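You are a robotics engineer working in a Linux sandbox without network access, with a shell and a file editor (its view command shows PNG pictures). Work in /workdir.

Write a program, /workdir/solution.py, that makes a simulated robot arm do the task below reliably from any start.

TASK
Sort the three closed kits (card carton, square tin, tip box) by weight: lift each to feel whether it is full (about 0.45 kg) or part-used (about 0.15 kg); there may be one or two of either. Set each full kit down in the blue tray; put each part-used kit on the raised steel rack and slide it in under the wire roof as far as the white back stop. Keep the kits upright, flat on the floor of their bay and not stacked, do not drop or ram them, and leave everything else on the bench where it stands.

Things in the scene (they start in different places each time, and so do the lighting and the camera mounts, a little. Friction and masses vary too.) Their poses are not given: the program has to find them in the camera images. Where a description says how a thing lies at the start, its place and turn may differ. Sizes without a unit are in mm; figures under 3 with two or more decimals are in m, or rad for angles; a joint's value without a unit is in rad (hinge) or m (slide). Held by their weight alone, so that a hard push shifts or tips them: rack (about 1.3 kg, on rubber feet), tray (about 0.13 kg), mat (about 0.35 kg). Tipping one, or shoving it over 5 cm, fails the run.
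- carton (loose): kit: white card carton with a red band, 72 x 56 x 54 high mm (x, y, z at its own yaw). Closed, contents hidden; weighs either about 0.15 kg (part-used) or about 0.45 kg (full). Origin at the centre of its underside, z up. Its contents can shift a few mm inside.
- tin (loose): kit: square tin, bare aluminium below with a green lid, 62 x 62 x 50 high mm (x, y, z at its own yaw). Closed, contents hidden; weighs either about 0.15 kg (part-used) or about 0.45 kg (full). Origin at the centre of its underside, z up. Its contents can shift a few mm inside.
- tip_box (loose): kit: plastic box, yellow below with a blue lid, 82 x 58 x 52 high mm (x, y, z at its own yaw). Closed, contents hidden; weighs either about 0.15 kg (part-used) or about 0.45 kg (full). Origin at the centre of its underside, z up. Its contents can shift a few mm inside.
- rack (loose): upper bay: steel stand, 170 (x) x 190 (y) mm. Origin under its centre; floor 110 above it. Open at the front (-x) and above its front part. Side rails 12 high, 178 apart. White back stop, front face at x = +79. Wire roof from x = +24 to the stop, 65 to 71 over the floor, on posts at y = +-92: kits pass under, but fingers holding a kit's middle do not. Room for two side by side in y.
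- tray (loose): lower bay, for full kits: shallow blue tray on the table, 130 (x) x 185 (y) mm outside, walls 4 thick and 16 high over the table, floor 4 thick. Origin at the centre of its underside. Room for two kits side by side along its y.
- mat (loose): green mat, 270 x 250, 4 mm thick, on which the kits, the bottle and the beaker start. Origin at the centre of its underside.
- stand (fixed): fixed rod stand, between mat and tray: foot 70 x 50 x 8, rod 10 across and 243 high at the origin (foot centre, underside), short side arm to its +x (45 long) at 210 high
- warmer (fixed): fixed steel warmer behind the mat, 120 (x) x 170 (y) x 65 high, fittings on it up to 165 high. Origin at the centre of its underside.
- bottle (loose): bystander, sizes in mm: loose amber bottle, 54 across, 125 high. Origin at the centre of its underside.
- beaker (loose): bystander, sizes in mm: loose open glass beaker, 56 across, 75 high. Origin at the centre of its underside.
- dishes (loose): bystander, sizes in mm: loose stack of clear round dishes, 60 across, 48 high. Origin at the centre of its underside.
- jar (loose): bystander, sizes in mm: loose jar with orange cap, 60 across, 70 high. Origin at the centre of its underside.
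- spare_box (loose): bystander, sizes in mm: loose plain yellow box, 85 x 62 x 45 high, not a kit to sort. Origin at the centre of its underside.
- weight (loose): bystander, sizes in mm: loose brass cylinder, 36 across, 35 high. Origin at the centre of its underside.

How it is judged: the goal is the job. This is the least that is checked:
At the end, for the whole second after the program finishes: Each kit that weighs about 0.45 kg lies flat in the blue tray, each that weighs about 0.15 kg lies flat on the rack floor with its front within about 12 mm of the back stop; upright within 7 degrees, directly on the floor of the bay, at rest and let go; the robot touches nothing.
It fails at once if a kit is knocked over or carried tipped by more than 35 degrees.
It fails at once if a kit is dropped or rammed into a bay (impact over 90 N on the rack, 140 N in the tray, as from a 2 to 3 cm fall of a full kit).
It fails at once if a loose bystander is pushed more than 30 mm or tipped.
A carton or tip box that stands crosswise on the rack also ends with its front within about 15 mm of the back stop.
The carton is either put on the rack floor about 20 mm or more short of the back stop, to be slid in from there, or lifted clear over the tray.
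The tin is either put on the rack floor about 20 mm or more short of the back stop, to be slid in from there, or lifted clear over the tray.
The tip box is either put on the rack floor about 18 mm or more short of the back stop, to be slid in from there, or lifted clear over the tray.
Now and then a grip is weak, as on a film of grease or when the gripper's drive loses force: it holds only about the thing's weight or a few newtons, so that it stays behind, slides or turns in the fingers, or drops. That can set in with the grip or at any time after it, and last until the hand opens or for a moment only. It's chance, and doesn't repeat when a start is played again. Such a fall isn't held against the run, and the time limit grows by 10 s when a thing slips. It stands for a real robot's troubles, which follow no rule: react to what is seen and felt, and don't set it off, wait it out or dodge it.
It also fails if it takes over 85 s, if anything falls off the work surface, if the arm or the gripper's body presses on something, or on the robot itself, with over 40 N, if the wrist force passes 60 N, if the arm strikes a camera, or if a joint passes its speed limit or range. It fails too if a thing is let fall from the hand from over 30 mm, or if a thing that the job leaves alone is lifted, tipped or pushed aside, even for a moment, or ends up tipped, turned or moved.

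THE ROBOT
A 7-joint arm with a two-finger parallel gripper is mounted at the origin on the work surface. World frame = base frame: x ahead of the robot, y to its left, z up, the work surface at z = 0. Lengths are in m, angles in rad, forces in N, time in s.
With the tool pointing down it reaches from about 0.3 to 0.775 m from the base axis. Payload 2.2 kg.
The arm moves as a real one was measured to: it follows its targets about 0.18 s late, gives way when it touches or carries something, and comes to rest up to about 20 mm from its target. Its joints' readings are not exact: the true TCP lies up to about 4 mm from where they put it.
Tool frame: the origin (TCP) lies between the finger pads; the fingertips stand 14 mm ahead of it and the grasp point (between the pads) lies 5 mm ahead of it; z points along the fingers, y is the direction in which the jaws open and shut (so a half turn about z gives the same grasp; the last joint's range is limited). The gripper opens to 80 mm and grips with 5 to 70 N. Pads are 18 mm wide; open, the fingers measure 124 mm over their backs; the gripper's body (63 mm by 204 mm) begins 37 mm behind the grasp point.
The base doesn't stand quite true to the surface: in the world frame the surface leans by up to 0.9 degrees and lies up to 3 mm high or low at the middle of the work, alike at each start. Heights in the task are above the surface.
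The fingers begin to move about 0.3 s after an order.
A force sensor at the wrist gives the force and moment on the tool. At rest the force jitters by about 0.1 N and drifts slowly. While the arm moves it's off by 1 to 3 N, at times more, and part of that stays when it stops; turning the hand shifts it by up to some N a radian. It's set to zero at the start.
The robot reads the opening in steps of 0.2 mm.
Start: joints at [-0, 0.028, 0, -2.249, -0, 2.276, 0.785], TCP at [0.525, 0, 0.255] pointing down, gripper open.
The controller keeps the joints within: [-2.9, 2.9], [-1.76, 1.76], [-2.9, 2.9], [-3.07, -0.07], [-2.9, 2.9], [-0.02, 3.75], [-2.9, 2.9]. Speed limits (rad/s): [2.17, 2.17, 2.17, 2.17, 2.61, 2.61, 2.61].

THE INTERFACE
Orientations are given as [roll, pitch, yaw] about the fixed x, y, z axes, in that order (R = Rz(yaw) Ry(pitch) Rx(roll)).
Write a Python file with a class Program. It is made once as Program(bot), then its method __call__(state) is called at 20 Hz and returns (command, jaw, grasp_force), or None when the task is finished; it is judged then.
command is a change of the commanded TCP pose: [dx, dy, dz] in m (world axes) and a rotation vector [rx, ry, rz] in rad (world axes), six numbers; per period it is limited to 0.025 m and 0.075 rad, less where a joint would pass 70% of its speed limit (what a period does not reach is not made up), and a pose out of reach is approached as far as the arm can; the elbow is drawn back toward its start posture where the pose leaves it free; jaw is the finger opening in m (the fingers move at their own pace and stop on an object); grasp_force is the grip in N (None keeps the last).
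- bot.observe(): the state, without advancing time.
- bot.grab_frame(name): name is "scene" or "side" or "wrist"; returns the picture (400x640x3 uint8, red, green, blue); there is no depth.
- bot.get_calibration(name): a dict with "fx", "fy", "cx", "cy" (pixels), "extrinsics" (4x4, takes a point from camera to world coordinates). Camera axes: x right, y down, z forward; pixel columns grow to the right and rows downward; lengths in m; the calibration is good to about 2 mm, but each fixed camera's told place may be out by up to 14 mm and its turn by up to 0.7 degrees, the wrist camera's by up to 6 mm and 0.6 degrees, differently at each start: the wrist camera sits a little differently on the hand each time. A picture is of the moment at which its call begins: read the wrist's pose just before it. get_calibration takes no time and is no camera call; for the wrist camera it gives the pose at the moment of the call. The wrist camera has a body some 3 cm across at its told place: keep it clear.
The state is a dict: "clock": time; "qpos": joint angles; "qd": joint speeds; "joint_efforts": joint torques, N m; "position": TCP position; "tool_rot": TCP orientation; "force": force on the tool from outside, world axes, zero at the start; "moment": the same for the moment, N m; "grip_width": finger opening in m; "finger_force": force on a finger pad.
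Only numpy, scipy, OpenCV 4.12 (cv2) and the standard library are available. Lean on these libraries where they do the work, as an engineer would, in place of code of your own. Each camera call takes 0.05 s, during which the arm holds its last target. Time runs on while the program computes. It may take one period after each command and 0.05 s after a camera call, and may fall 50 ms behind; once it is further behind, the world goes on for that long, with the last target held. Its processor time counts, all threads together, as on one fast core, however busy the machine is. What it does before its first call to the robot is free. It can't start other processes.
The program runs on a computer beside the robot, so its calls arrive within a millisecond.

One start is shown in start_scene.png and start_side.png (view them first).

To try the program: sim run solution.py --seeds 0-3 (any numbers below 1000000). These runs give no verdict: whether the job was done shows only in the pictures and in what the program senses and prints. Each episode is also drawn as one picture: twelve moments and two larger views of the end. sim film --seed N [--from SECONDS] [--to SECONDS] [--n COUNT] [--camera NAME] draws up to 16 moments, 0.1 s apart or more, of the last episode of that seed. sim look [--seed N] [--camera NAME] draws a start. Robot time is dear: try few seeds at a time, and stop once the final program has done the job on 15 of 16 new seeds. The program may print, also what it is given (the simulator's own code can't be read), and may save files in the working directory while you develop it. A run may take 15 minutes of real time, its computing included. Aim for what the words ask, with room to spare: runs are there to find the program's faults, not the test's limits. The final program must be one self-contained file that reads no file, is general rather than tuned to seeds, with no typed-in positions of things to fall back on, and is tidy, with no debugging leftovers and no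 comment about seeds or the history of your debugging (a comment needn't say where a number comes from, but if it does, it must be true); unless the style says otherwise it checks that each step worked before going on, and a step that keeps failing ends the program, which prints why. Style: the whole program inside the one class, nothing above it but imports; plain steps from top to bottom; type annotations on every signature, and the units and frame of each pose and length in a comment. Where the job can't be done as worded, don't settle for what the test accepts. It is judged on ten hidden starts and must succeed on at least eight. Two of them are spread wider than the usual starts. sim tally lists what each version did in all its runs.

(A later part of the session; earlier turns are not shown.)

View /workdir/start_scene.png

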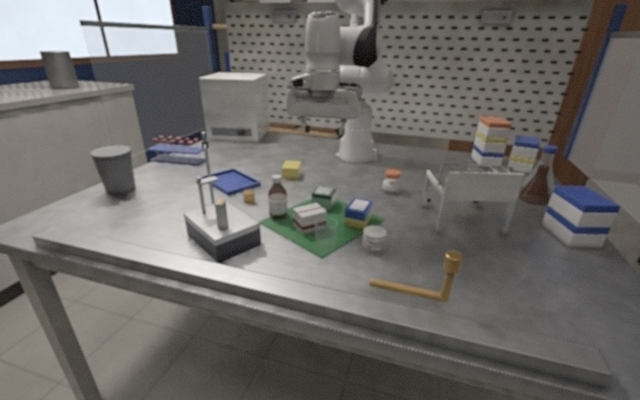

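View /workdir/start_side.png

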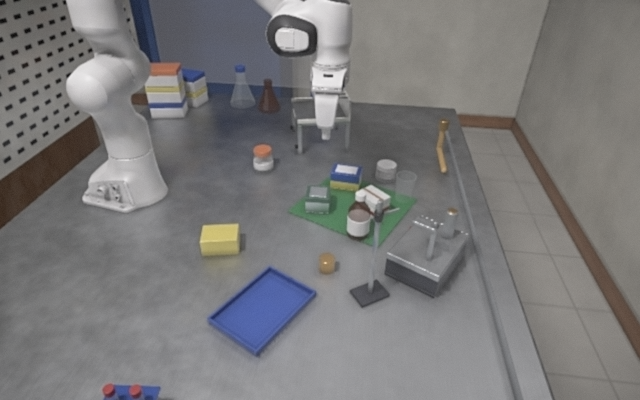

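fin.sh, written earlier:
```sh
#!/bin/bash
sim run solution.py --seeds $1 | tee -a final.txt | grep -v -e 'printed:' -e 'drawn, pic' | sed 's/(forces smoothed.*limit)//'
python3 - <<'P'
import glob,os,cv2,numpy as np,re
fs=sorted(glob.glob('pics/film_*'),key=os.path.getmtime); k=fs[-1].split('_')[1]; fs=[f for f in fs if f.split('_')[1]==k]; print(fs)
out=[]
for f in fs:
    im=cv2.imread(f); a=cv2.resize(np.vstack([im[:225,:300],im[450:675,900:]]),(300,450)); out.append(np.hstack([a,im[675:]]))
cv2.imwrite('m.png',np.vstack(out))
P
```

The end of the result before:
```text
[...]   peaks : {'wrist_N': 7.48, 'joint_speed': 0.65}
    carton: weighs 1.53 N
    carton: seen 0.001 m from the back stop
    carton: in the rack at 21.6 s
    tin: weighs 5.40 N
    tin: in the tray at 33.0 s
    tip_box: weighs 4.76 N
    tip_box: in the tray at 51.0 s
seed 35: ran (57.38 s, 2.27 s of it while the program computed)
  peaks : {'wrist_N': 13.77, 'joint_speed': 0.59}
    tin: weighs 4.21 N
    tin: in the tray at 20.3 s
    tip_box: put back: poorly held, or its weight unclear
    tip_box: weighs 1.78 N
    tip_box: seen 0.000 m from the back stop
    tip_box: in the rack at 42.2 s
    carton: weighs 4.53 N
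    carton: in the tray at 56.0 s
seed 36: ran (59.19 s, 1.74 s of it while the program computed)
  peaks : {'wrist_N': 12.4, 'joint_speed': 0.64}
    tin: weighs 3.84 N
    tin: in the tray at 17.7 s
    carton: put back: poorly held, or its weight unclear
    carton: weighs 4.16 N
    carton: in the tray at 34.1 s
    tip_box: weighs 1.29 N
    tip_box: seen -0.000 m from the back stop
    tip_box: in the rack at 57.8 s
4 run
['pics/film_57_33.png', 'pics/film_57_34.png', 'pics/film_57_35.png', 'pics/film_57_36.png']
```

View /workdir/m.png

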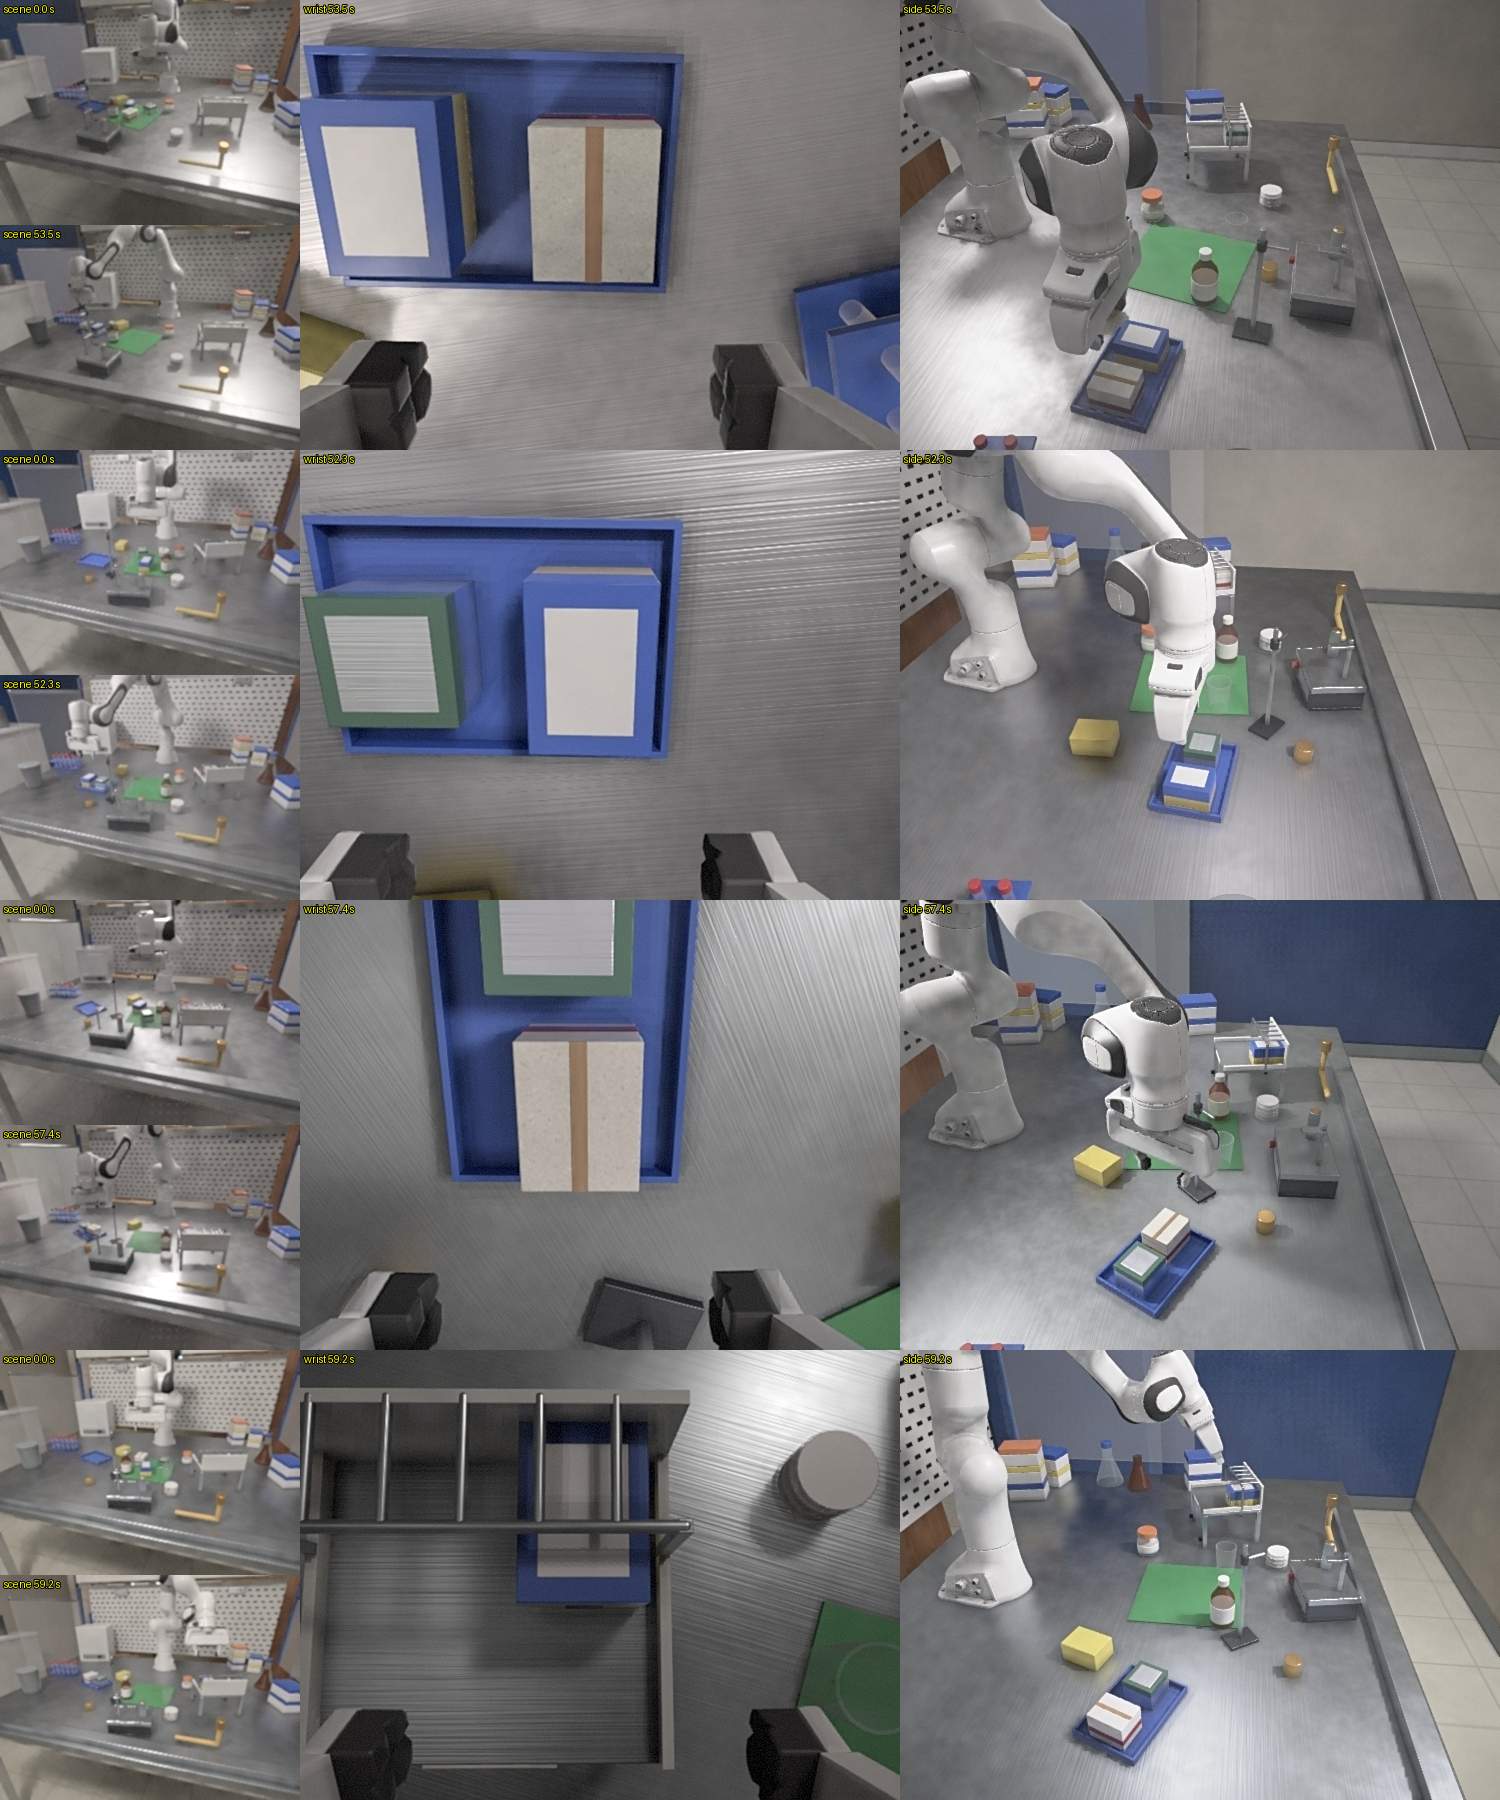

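```bash
cd /workdir && sim film --seed 35 --n 2 --camera side; ls -t pics | head -2; python3 -c "
import cv2,glob,os
f=max(glob.glob('pics/*'),key=os.path.getmtime); print(f,cv2.imread(f).shape)"
```

```bash
cd /workdir && ./fin.sh 37-40
```

View /workdir/m.png

```text
picture: /workdir/pics/part_1_35.png
part_1_35.png
film_57_36.png
pics/part_1_35.png (450, 1200, 3)
```

```text
seed 37: ran (59.43 s, 1.82 s of it while the program computed)
  peaks : {'wrist_N': 6.46, 'joint_speed': 0.68}
    tin: put back: poorly held, or its weight unclear
    tin: weighs 1.71 N
    tin: seen 0.002 m from the back stop
    tin: in the rack at 26.9 s
    carton: weighs 4.21 N
    carton: in the tray at 38.8 s
    tip_box: weighs 4.38 N
    tip_box: in the tray at 58.1 s
seed 38: ran (57.49 s, 1.14 s of it while the program computed)
  peaks : {'wrist_N': 6.03, 'joint_speed': 0.7}
    tin: weighs 4.89 N
    tin: in the tray at 16.9 s
    tip_box: weighs 1.57 N
    tip_box: seen 0.000 m from the back stop
    tip_box: in the rack at 33.0 s
    carton: weighs 1.35 N
    carton: seen 0.003 m from the back stop
    carton: in the rack at 56.1 s
seed 39: ran (55.58 s, 3.23 s of it while the program computed)
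  peaks : {'wrist_N': 8.09, 'joint_speed': 0.68}
    tin: weighs 4.71 N
    tin: in the tray at 18.8 s
    tip_box: weighs 1.83 N
    tip_box: seen 0.005 m from the back stop
    tip_box: in the rack at 35.4 s
    carton: weighs 4.99 N
    carton: in the tray at 54.2 s
seed 40: ran (62.49 s, 1.79 s of it while the program computed)
  peaks : {'wrist_N': 6.47, 'joint_speed': 0.66}
    tin: put back: poorly held, or its weight unclear
    tin: put back: poorly held, or its weight unclear
    tin: weighs 1.74 N
    tin: seen -0.000 m from the back stop
    tin: in the rack at 33.6 s
    tip_box: weighs 1.07 N
    tip_box: seen 0.001 m from the back stop
    tip_box: in the rack at 49.0 s
    carton: weighs 5.54 N
    carton: in the tray at 61.1 s
4 run
['pics/film_61_37.png', 'pics/film_61_38.png', 'pics/film_61_39.png', 'pics/film_61_40.png']
```

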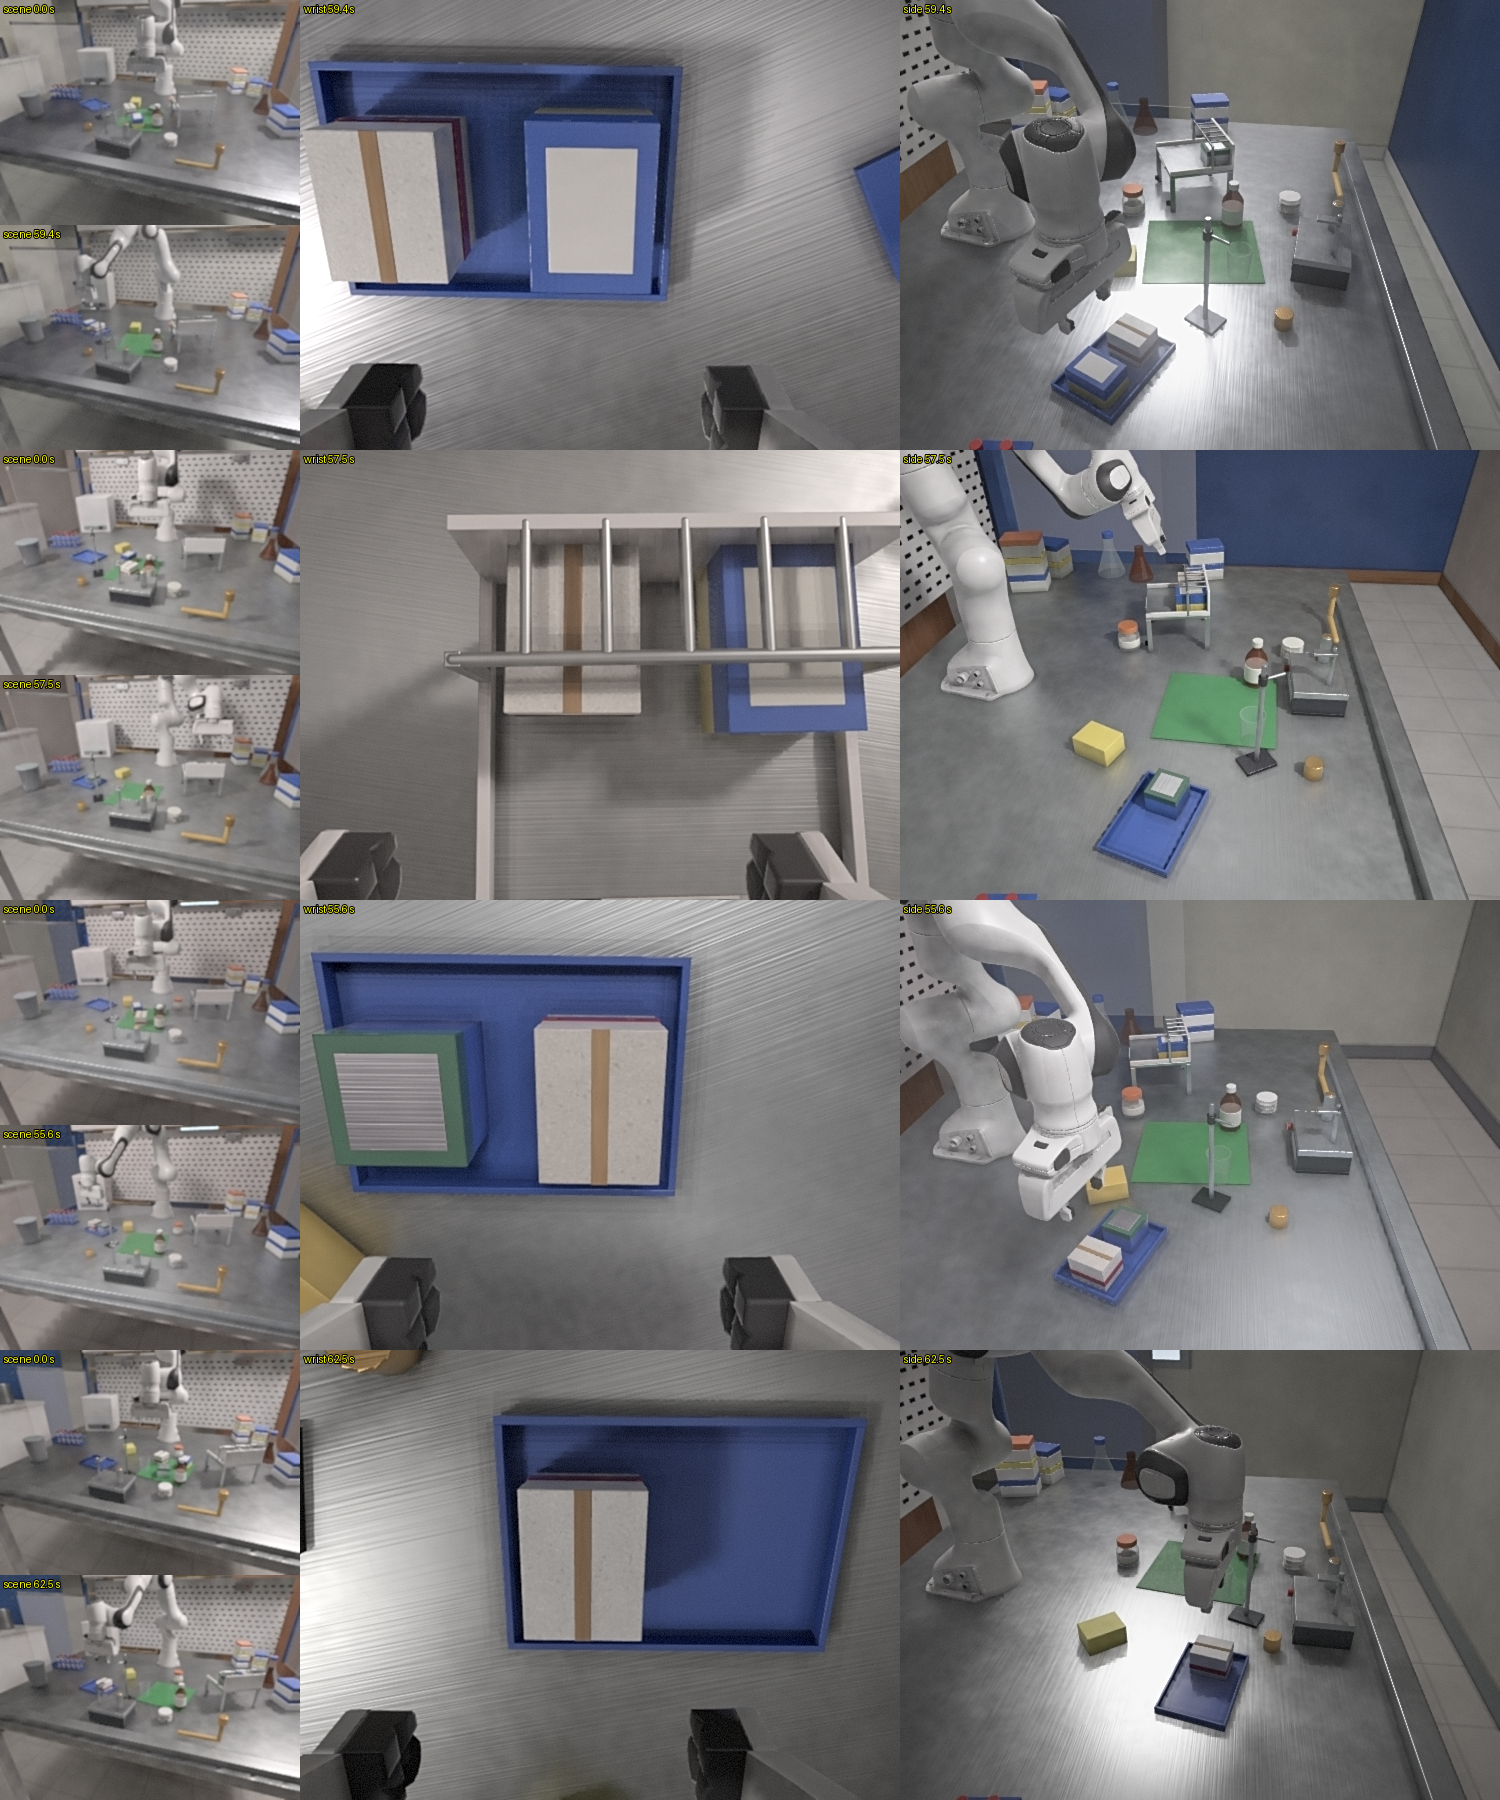

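```bash
cd /workdir && cat > df.py <<'E'
import sys,subprocess,cv2,numpy as np
out=[]
for s in sys.argv[1:]:
    f=subprocess.run(['sim','film','--seed',s,'--n','2','--camera','side'],capture_output=True,text=True).stdout.split()[-1]
    im=cv2.imread(f); a,b=[cv2.cvtColor(x,cv2.COLOR_BGR2GRAY).astype(np.float32) for x in (im[:,:600],im[:,600:])]
    b*=np.median(a/(b+1)); o=np.clip(np.dstack([a,a,b])*130/a.mean(),0,255).astype(np.uint8)[60:,130:520]
    o=cv2.resize(o,None,fx=1.25,fy=1.25); cv2.putText(o,s,(5,25),0,.8,(0,255,255),2); out.append(o)
cv2.imwrite('a.png',np.vstack([np.hstack(out[i:i+4]) for i in range(0,len(out),4)]))
E
python3 df.py 33 34 35 36 37 38 39 40
```

View /workdir/a.png

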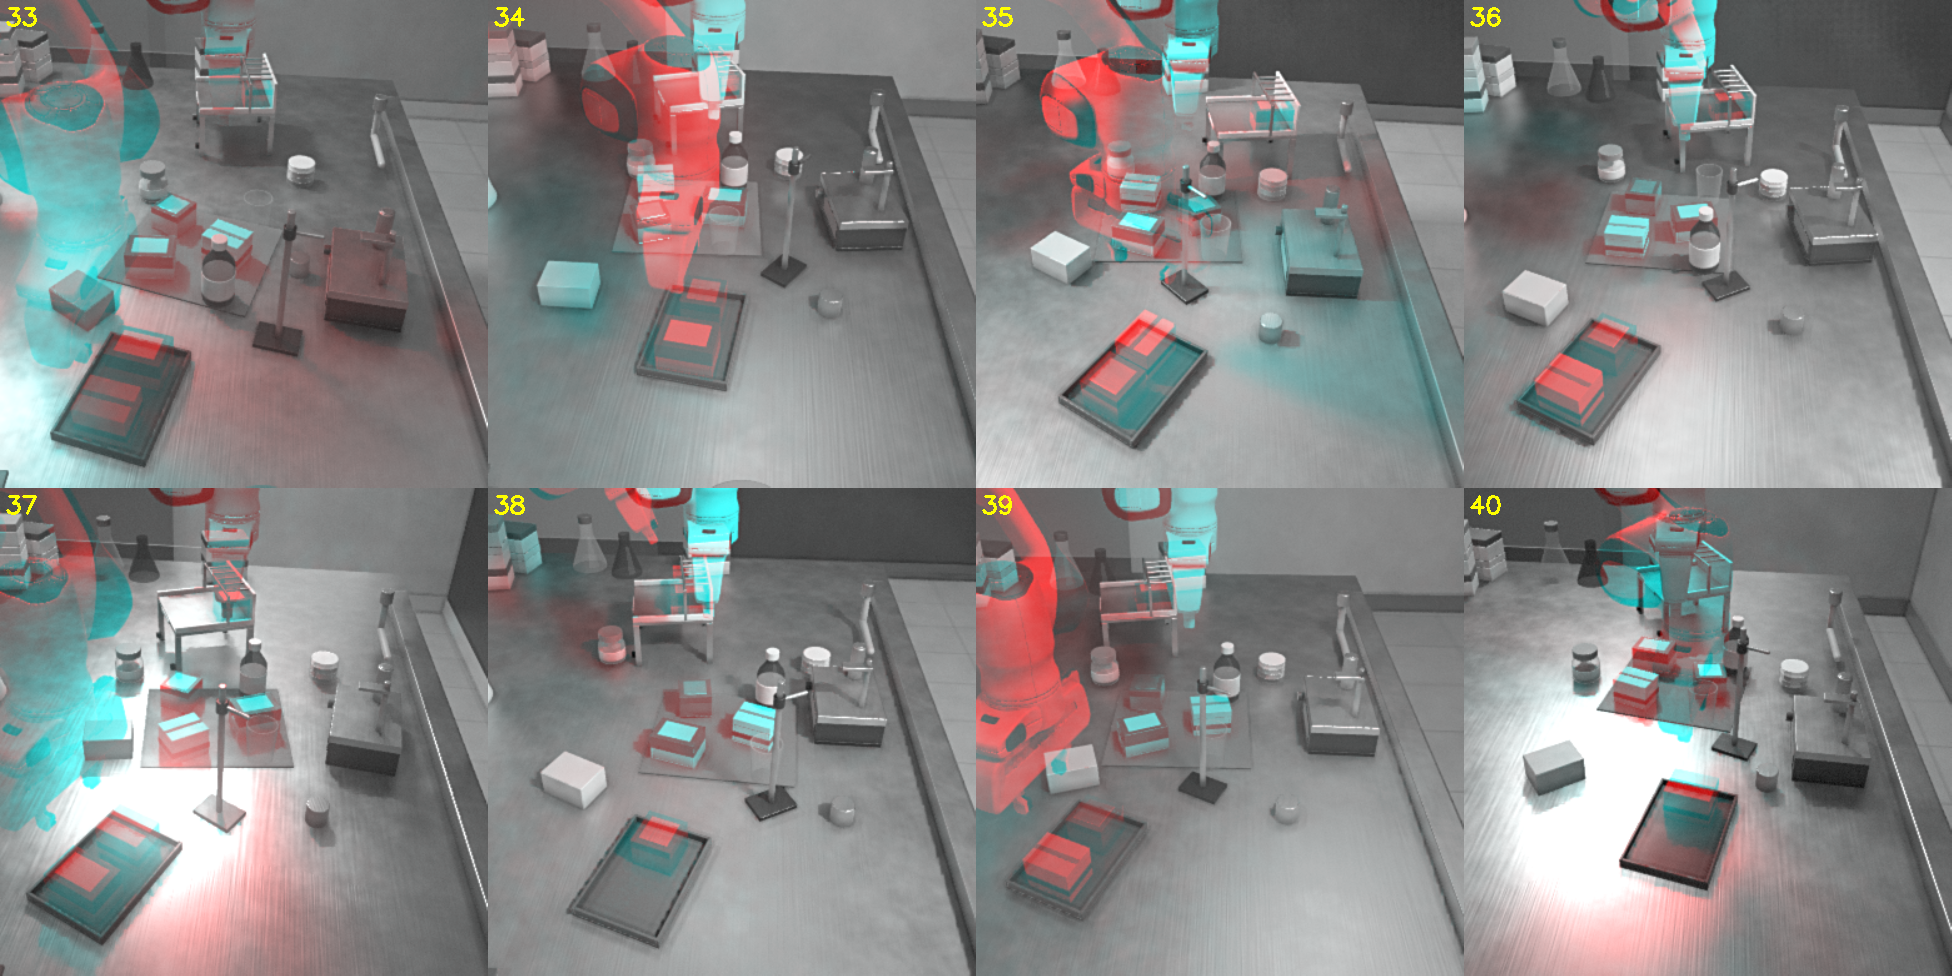

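```bash
cd /workdir && ./fin.sh 41-44
```

View /workdir/m.png

```text
seed 41: ran (52.03 s, 1.38 s of it while the program computed)
  peaks : {'wrist_N': 7.69, 'joint_speed': 0.71}
    tip_box: weighs 4.82 N
    tip_box: in the tray at 17.1 s
    carton: weighs 1.29 N
    carton: seen 0.002 m from the back stop
    carton: in the rack at 32.8 s
    tin: weighs 1.19 N
    tin: seen 0.000 m from the back stop
    tin: in the rack at 50.7 s
seed 42: ran (69.01 s, 2.51 s of it while the program computed)
  peaks : {'wrist_N': 5.6, 'joint_speed': 0.61}
    carton: weighs 1.52 N
    carton: seen 0.001 m from the back stop
    carton: in the rack at 21.8 s
    tin: weighs 4.12 N
    tin: in the tray at 34.0 s
    tip_box: put back: poorly held, or its weight unclear
    tip_box: put back: poorly held, or its weight unclear
    tip_box: weighs 1.73 N
    tip_box: seen 0.001 m from the back stop
    tip_box: in the rack at 67.7 s
seed 43: ran (52.94 s, 3.14 s of it while the program computed)
  peaks : {'wrist_N': 6.09, 'joint_speed': 0.59}
    tip_box: weighs 1.22 N
    tip_box: seen 0.001 m from the back stop
    tip_box: in the rack at 22.5 s
    tin: weighs 4.36 N
    tin: in the tray at 33.5 s
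    carton: weighs 4.00 N
    carton: in the tray at 51.6 s
seed 44: ran (57.51 s, 1.41 s of it while the program computed)
  peaks : {'wrist_N': 6.12, 'joint_speed': 0.61}
    tip_box: weighs 4.38 N
    tip_box: in the tray at 17.1 s
    tin: weighs 1.81 N
    tin: seen -0.000 m from the back stop
    tin: in the rack at 33.3 s
    carton: weighs 1.27 N
    carton: seen 0.001 m from the back stop
    carton: in the rack at 56.2 s
4 run
['pics/film_65_41.png', 'pics/film_65_42.png', 'pics/film_65_43.png', 'pics/film_65_44.png']
```

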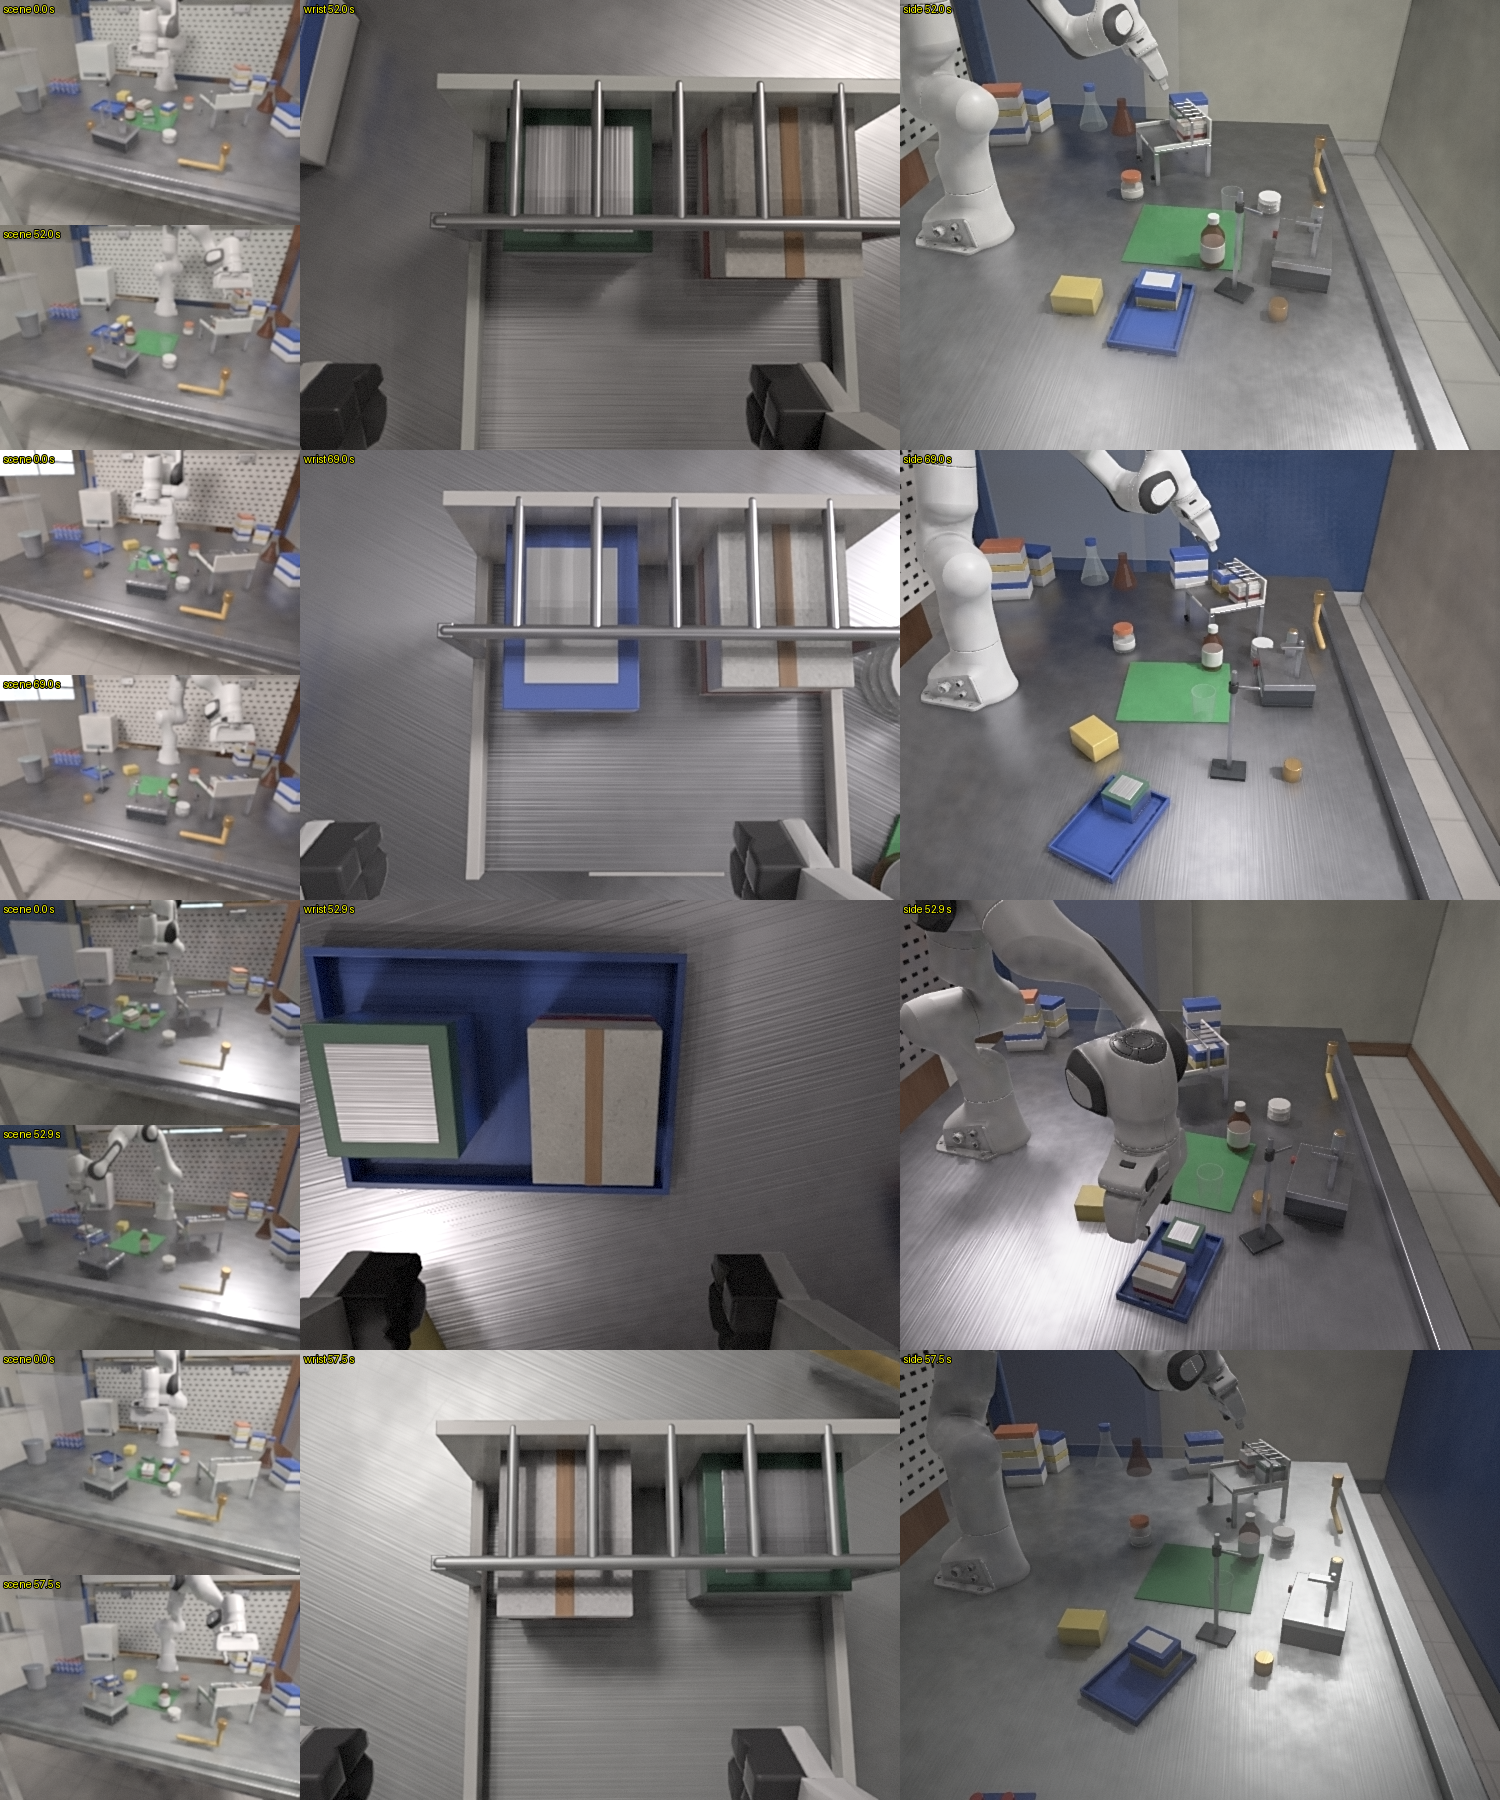

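```bash
cd /workdir && ./fin.sh 45-48; python3 df.py 41 42 43 44 45 46 47 48
```

View /workdir/m.png

View /workdir/a.png

```text
seed 45: ran (76.39 s, 2.89 s of it while the program computed)
  peaks : {'wrist_N': 6.41, 'joint_speed': 0.66}
    tin: weighs 5.13 N
    tin: in the tray at 17.8 s
    tip_box: weighs 1.57 N
    tip_box: seen -0.000 m from the back stop
    tip_box: in the rack at 34.0 s
    carton: no room for the hand
    carton: weighs 1.77 N
    carton: seen 0.002 m from the back stop
    carton: in the rack at 75.0 s
seed 46: ran (58.34 s, 3.19 s of it while the program computed)
  peaks : {'wrist_N': 6.57, 'joint_speed': 0.7}
    tip_box: weighs 1.50 N
    tip_box: seen -0.001 m from the back stop
    tip_box: in the rack at 22.3 s
    tin: weighs 1.53 N
    tin: seen -0.001 m from the back stop
    tin: in the rack at 37.9 s
    carton: weighs 4.08 N
    carton: in the tray at 57.0 s
seed 47: ran (59.01 s, 2.81 s of it while the program computed)
  peaks : {'wrist_N': 6.4, 'joint_speed': 0.71}
    tin: weighs 1.37 N
    tin: seen -0.001 m from the back stop
    tin: in the rack at 23.5 s
    tip_box: weighs 4.87 N
    tip_box: in the tray at 35.3 s
    carton: weighs 1.57 N
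    carton: felt 0.001 m from the back stop
    carton: in the rack at 57.7 s
seed 48: ran (64.38 s, 1.88 s of it while the program computed)
  peaks : {'wrist_N': 6.69, 'joint_speed': 0.66}
    tin: weighs 4.24 N
    tin: in the tray at 17.1 s
    carton: weighs 5.07 N
    carton: in the tray at 36.5 s
    tip_box: put back: poorly held, or its weight unclear
    tip_box: weighs 1.79 N
    tip_box: seen 0.001 m from the back stop
    tip_box: in the rack at 63.0 s
4 run
['pics/film_69_45.png', 'pics/film_69_46.png', 'pics/film_69_47.png', 'pics/film_69_48.png']
```

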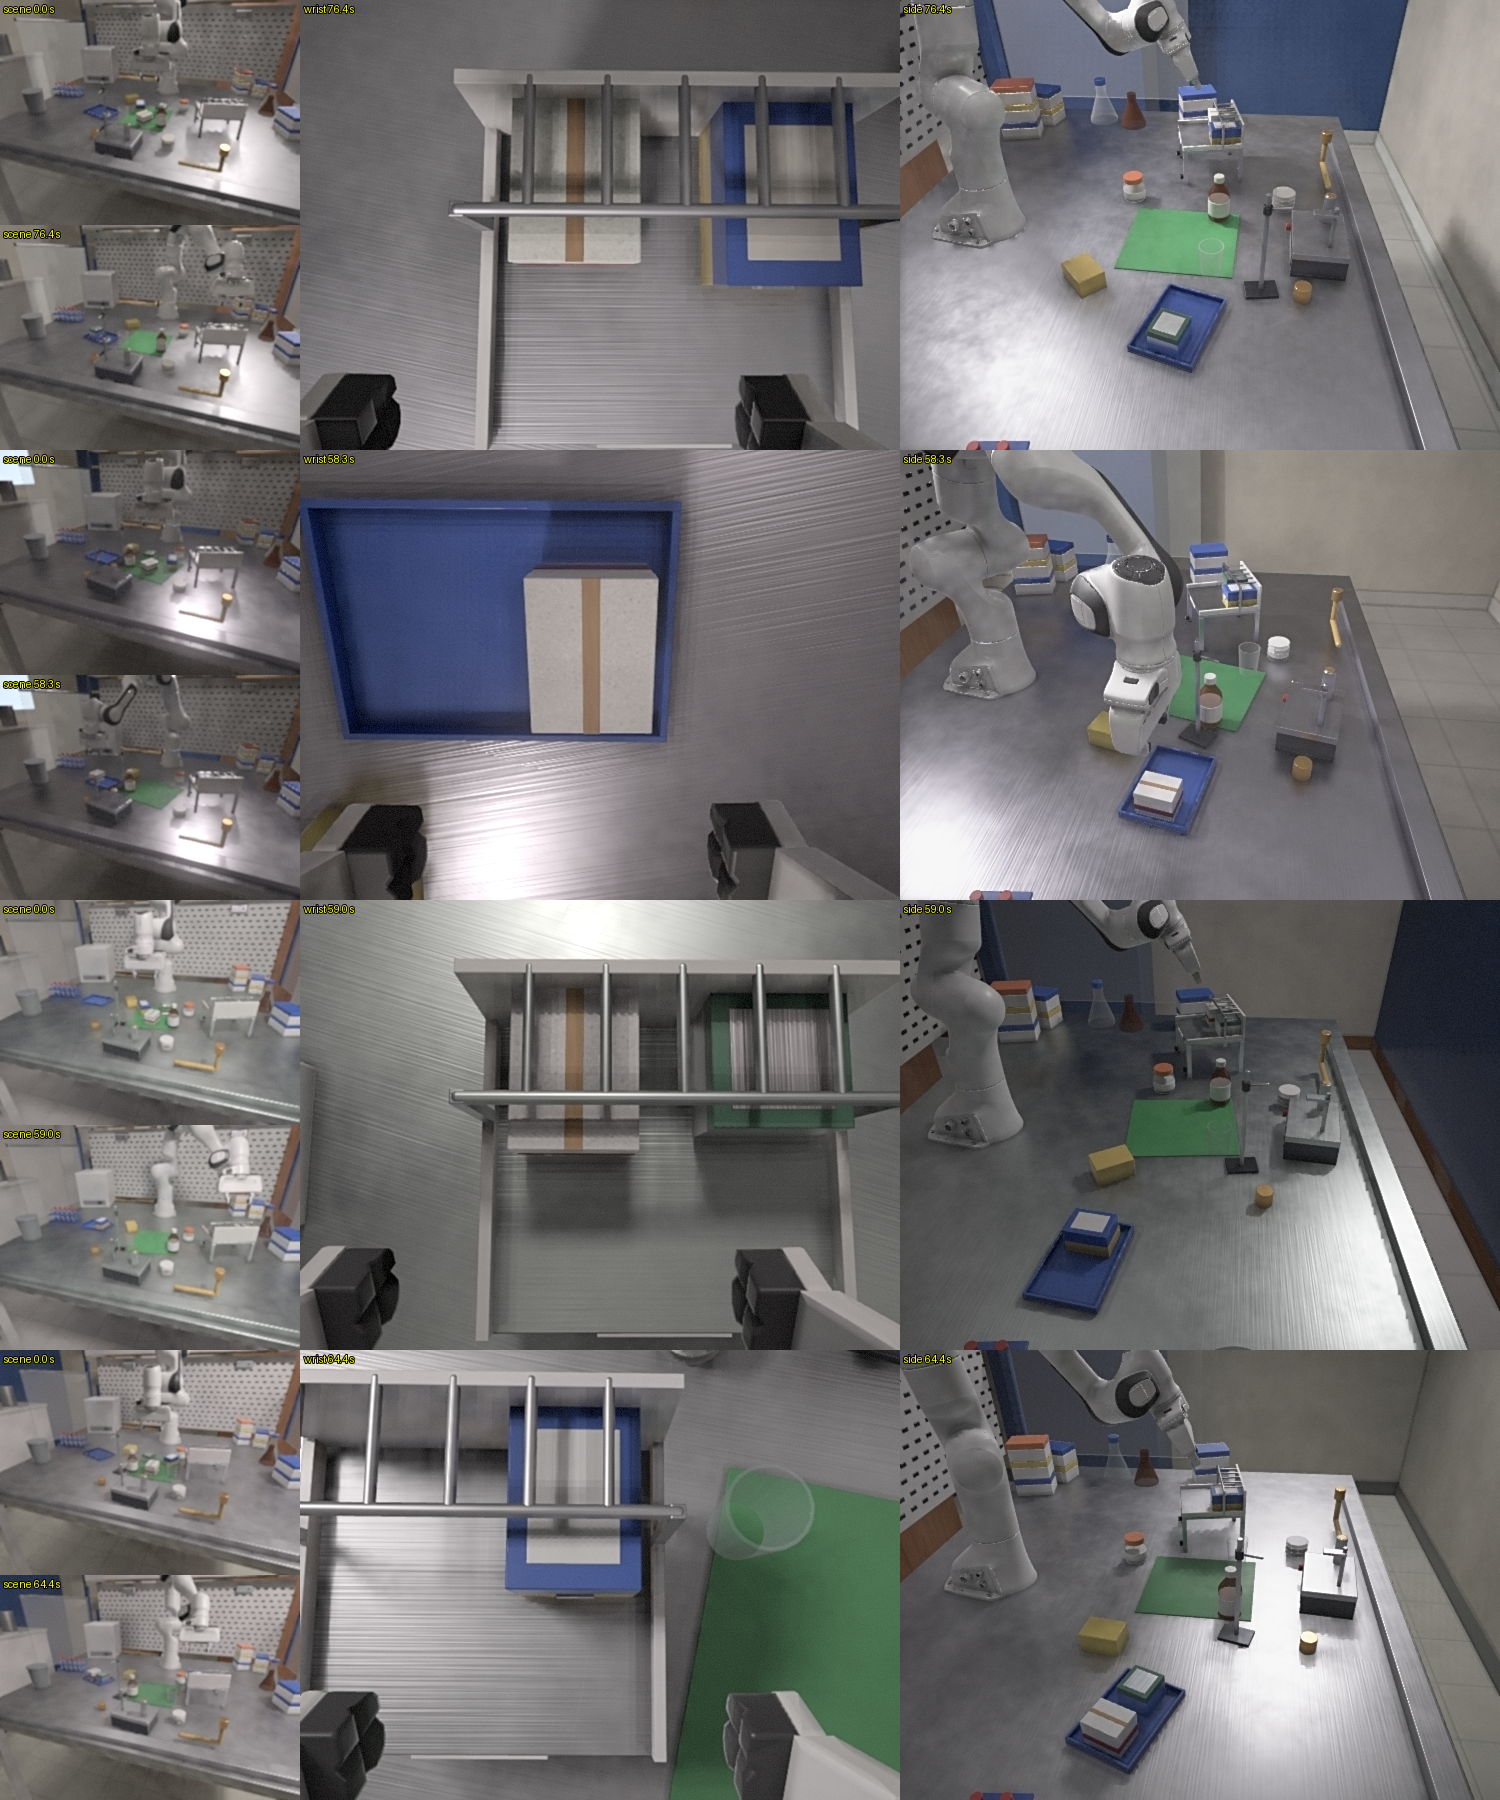

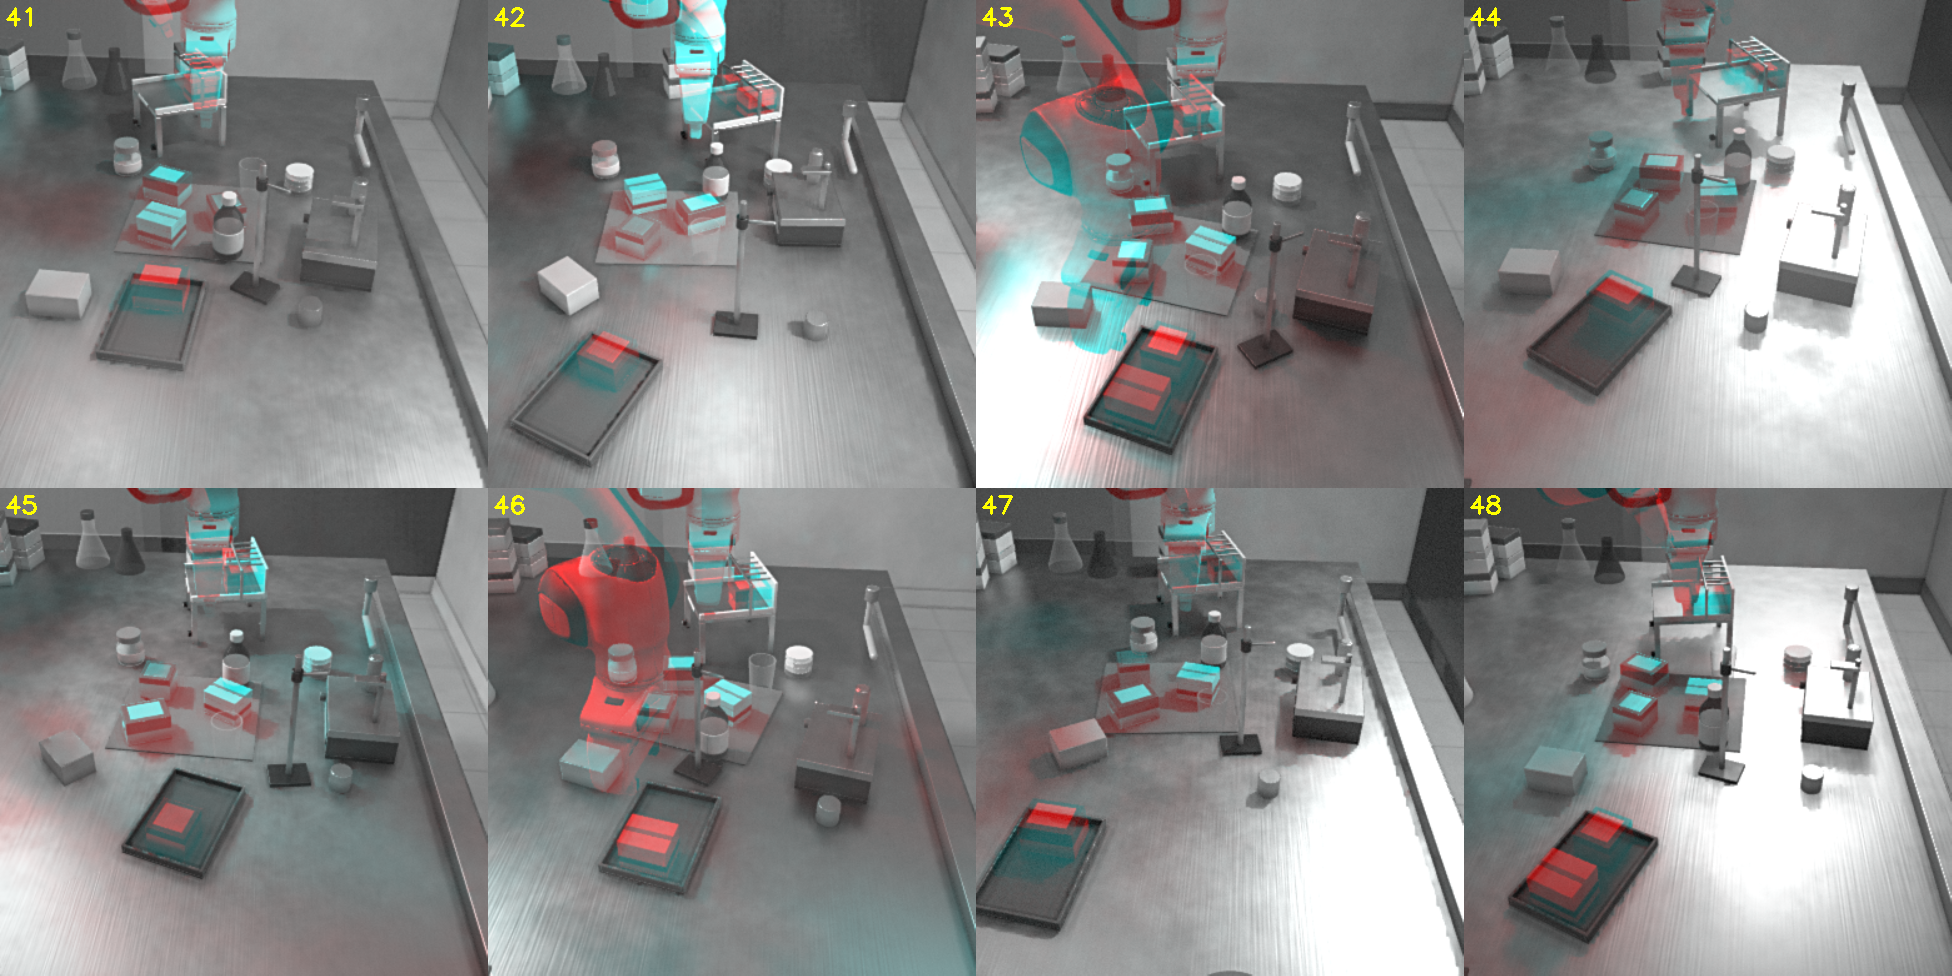

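```bash
cd /workdir && md5sum solution.py; sim tally | tail -22; python3 - <<'E'
import ast,re
s=open('solution.py').read(); t=ast.parse(s)
print([type(n).__name__ for n in t.body])
fs=[n for n in ast.walk(t) if isinstance(n,ast.FunctionDef)]
print('unannotated',[n.name for n in fs if n.returns is None or any(a.annotation is None and a.arg!='self' for a in n.args.args)])
print('unused',[n.name for n in fs if len(re.findall(r'\b'+n.name+r'\b',s))<2],[c for c in re.findall(r'^    ([A-Z_]+) =',s,re.M) if s.count(c)<2])
print(re.findall(r'(?i).*(?:seed|dbg|debug|open\().*',s), len(s.splitlines()))
f=open('final.txt').read(); w=sorted(map(float,re.findall(r'weighs (\S+)',f))); print(f.count(': ran'),f.count('put back'),w[0],max(x for x in w if x<3),min(x for x in w if x>3),w[-1],sorted(map(float,re.findall(r'ran \((\S+)',f))),max(map(float,re.findall(r"wrist_N': ([\d.]+)",f))))
E
```

```text
7077e57e859b7c130c4508ebf112a6e3  solution.py
versions 1-4: 18 runs
version 5, dev.py: 4 runs, on seeds 6-9; peak wrist force 14 N, highest fall 5 mm, largest shift of a thing to be left alone 459 mm
version 6, dev.py: 4 runs, on seeds 6-9; peak wrist force 11 N, highest fall 4 mm, largest shift of a thing to be left alone 491 mm
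version 7, dev.py: 4 runs, on seeds 15-18; peak wrist force 11 N, highest fall 4 mm, largest shift of a thing to be left alone 546 mm
version 8, dev.py: 4 runs, on seeds 15,19-21; peak wrist force 7 N, highest fall 4 mm, largest shift of a thing to be left alone 606 mm
version 9, dev.py: 4 runs, on seeds 20,22-24; peak wrist force 14 N, highest fall 5 mm, largest shift of a thing to be left alone 606 mm
version 10, dev.py: 2 runs, on seeds 7,22; peak wrist force 7 N, highest fall 5 mm, largest shift of a thing to be left alone 450 mm
version 11, solution.py: 4 runs, on seeds 25-28; peak wrist force 7 N, highest fall 4 mm, largest shift of a thing to be left alone 577 mm
version 12, dev.py: 1 runs, on seeds 28; peak wrist force 6 N, highest fall 1 mm, largest shift of a thing to be left alone 410 mm
version 13, solution.py: 4 runs, on seeds 29-32; peak wrist force 10 N, highest fall 5 mm, largest shift of a thing to be left alone 569 mm
version 14, dev.py: 2 runs, on seeds 29,31; peak wrist force 10 N, highest fall 5 mm, largest shift of a thing to be left alone 506 mm
version 15, dev.py: 2 runs, on seeds 29,31; peak wrist force 7 N, highest fall 5 mm, largest shift of a thing to be left alone 499 mm
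version 16, solution.py as it stands: 16 runs, on seeds 33-48; peak wrist force 14 N, highest fall 5 mm, largest shift of a thing to be left alone 489 mm
['ImportFrom', 'ImportFrom', 'ImportFrom', 'Import', 'Import', 'ImportFrom', 'ImportFrom', 'ImportFrom', 'ClassDef']
unannotated []
unused ['__init__', '__call__'] []
[] 1120
16 8 1.07 1.83 3.84 5.54 [52.03, 52.33, 52.94, 53.47, 55.58, 57.38, 57.49, 57.51, 58.34, 59.01, 59.19, 59.43, 62.49, 64.38, 69.01, 76.39] 13.77
```

```bash
cd /workdir && sim tally | head -8; sim tally --help 2>&1 | head; python3 - <<'E'
import pickle,numpy as np
for label,seeds in (('v12 tally 410',[28]),('v15 tally 499',[29,31]),('v10 tally 450',[7,22]),('v9 tally 606',[20,23,24])):
  for s in seeds:
    sh,log,ev,m,poses=pickle.load(open(f'runs/seed{s}.pkl','rb')); first={}
    for k,n,c,q,su in ev:
        if q is not None: first.setdefault(n,q)
    print(label,s,{n:(round(np.linalg.norm((poses[n]-first[n])[:3])*1e3),round(np.linalg.norm((poses[n]-first[n])[:2])*1e3),'rack' if poses[n][2]>.05 else 'tray') for n in ('carton','tin','tip_box')})
E
```

```text
versions 1-4: 18 runs
version 5, dev.py: 4 runs, on seeds 6-9; peak wrist force 14 N, highest fall 5 mm, largest shift of a thing to be left alone 459 mm
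version 6, dev.py: 4 runs, on seeds 6-9; peak wrist force 11 N, highest fall 4 mm, largest shift of a thing to be left alone 491 mm
version 7, dev.py: 4 runs, on seeds 15-18; peak wrist force 11 N, highest fall 4 mm, largest shift of a thing to be left alone 546 mm
version 8, dev.py: 4 runs, on seeds 15,19-21; peak wrist force 7 N, highest fall 4 mm, largest shift of a thing to be left alone 606 mm
version 9, dev.py: 4 runs, on seeds 20,22-24; peak wrist force 14 N, highest fall 5 mm, largest shift of a thing to be left alone 606 mm
version 10, dev.py: 2 runs, on seeds 7,22; peak wrist force 7 N, highest fall 5 mm, largest shift of a thing to be left alone 450 mm
version 11, solution.py: 4 runs, on seeds 25-28; peak wrist force 7 N, highest fall 4 mm, largest shift of a thing to be left alone 577 mm
usage: sim tally [-h] [program]

positional arguments:
  program

options:
  -h, --help  show this help message and exit
v12 tally 410 28 {'carton': (292, 270, 'rack'), 'tin': (414, 398, 'rack'), 'tip_box': (409, 409, 'tray')}
v15 tally 499 29 {'carton': (422, 407, 'rack'), 'tin': (260, 235, 'rack'), 'tip_box': (438, 438, 'tray')}
v15 tally 499 31 {'carton': (473, 460, 'rack'), 'tin': (498, 498, 'tray'), 'tip_box': (365, 365, 'tray')}
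v10 tally 450 7 {'carton': (344, 326, 'rack'), 'tin': (446, 446, 'tray'), 'tip_box': (314, 294, 'rack')}
v10 tally 450 22 {'carton': (356, 356, 'tray'), 'tin': (347, 329, 'rack'), 'tip_box': (287, 286, 'tray')}
v9 tally 606 20 {'carton': (425, 411, 'rack'), 'tin': (608, 607, 'tray'), 'tip_box': (438, 438, 'tray')}
v9 tally 606 23 {'carton': (266, 266, 'tray'), 'tin': (521, 508, 'rack'), 'tip_box': (423, 423, 'tray')}
v9 tally 606 24 {'carton': (299, 278, 'rack'), 'tin': (392, 392, 'tray'), 'tip_box': (502, 490, 'rack')}
```

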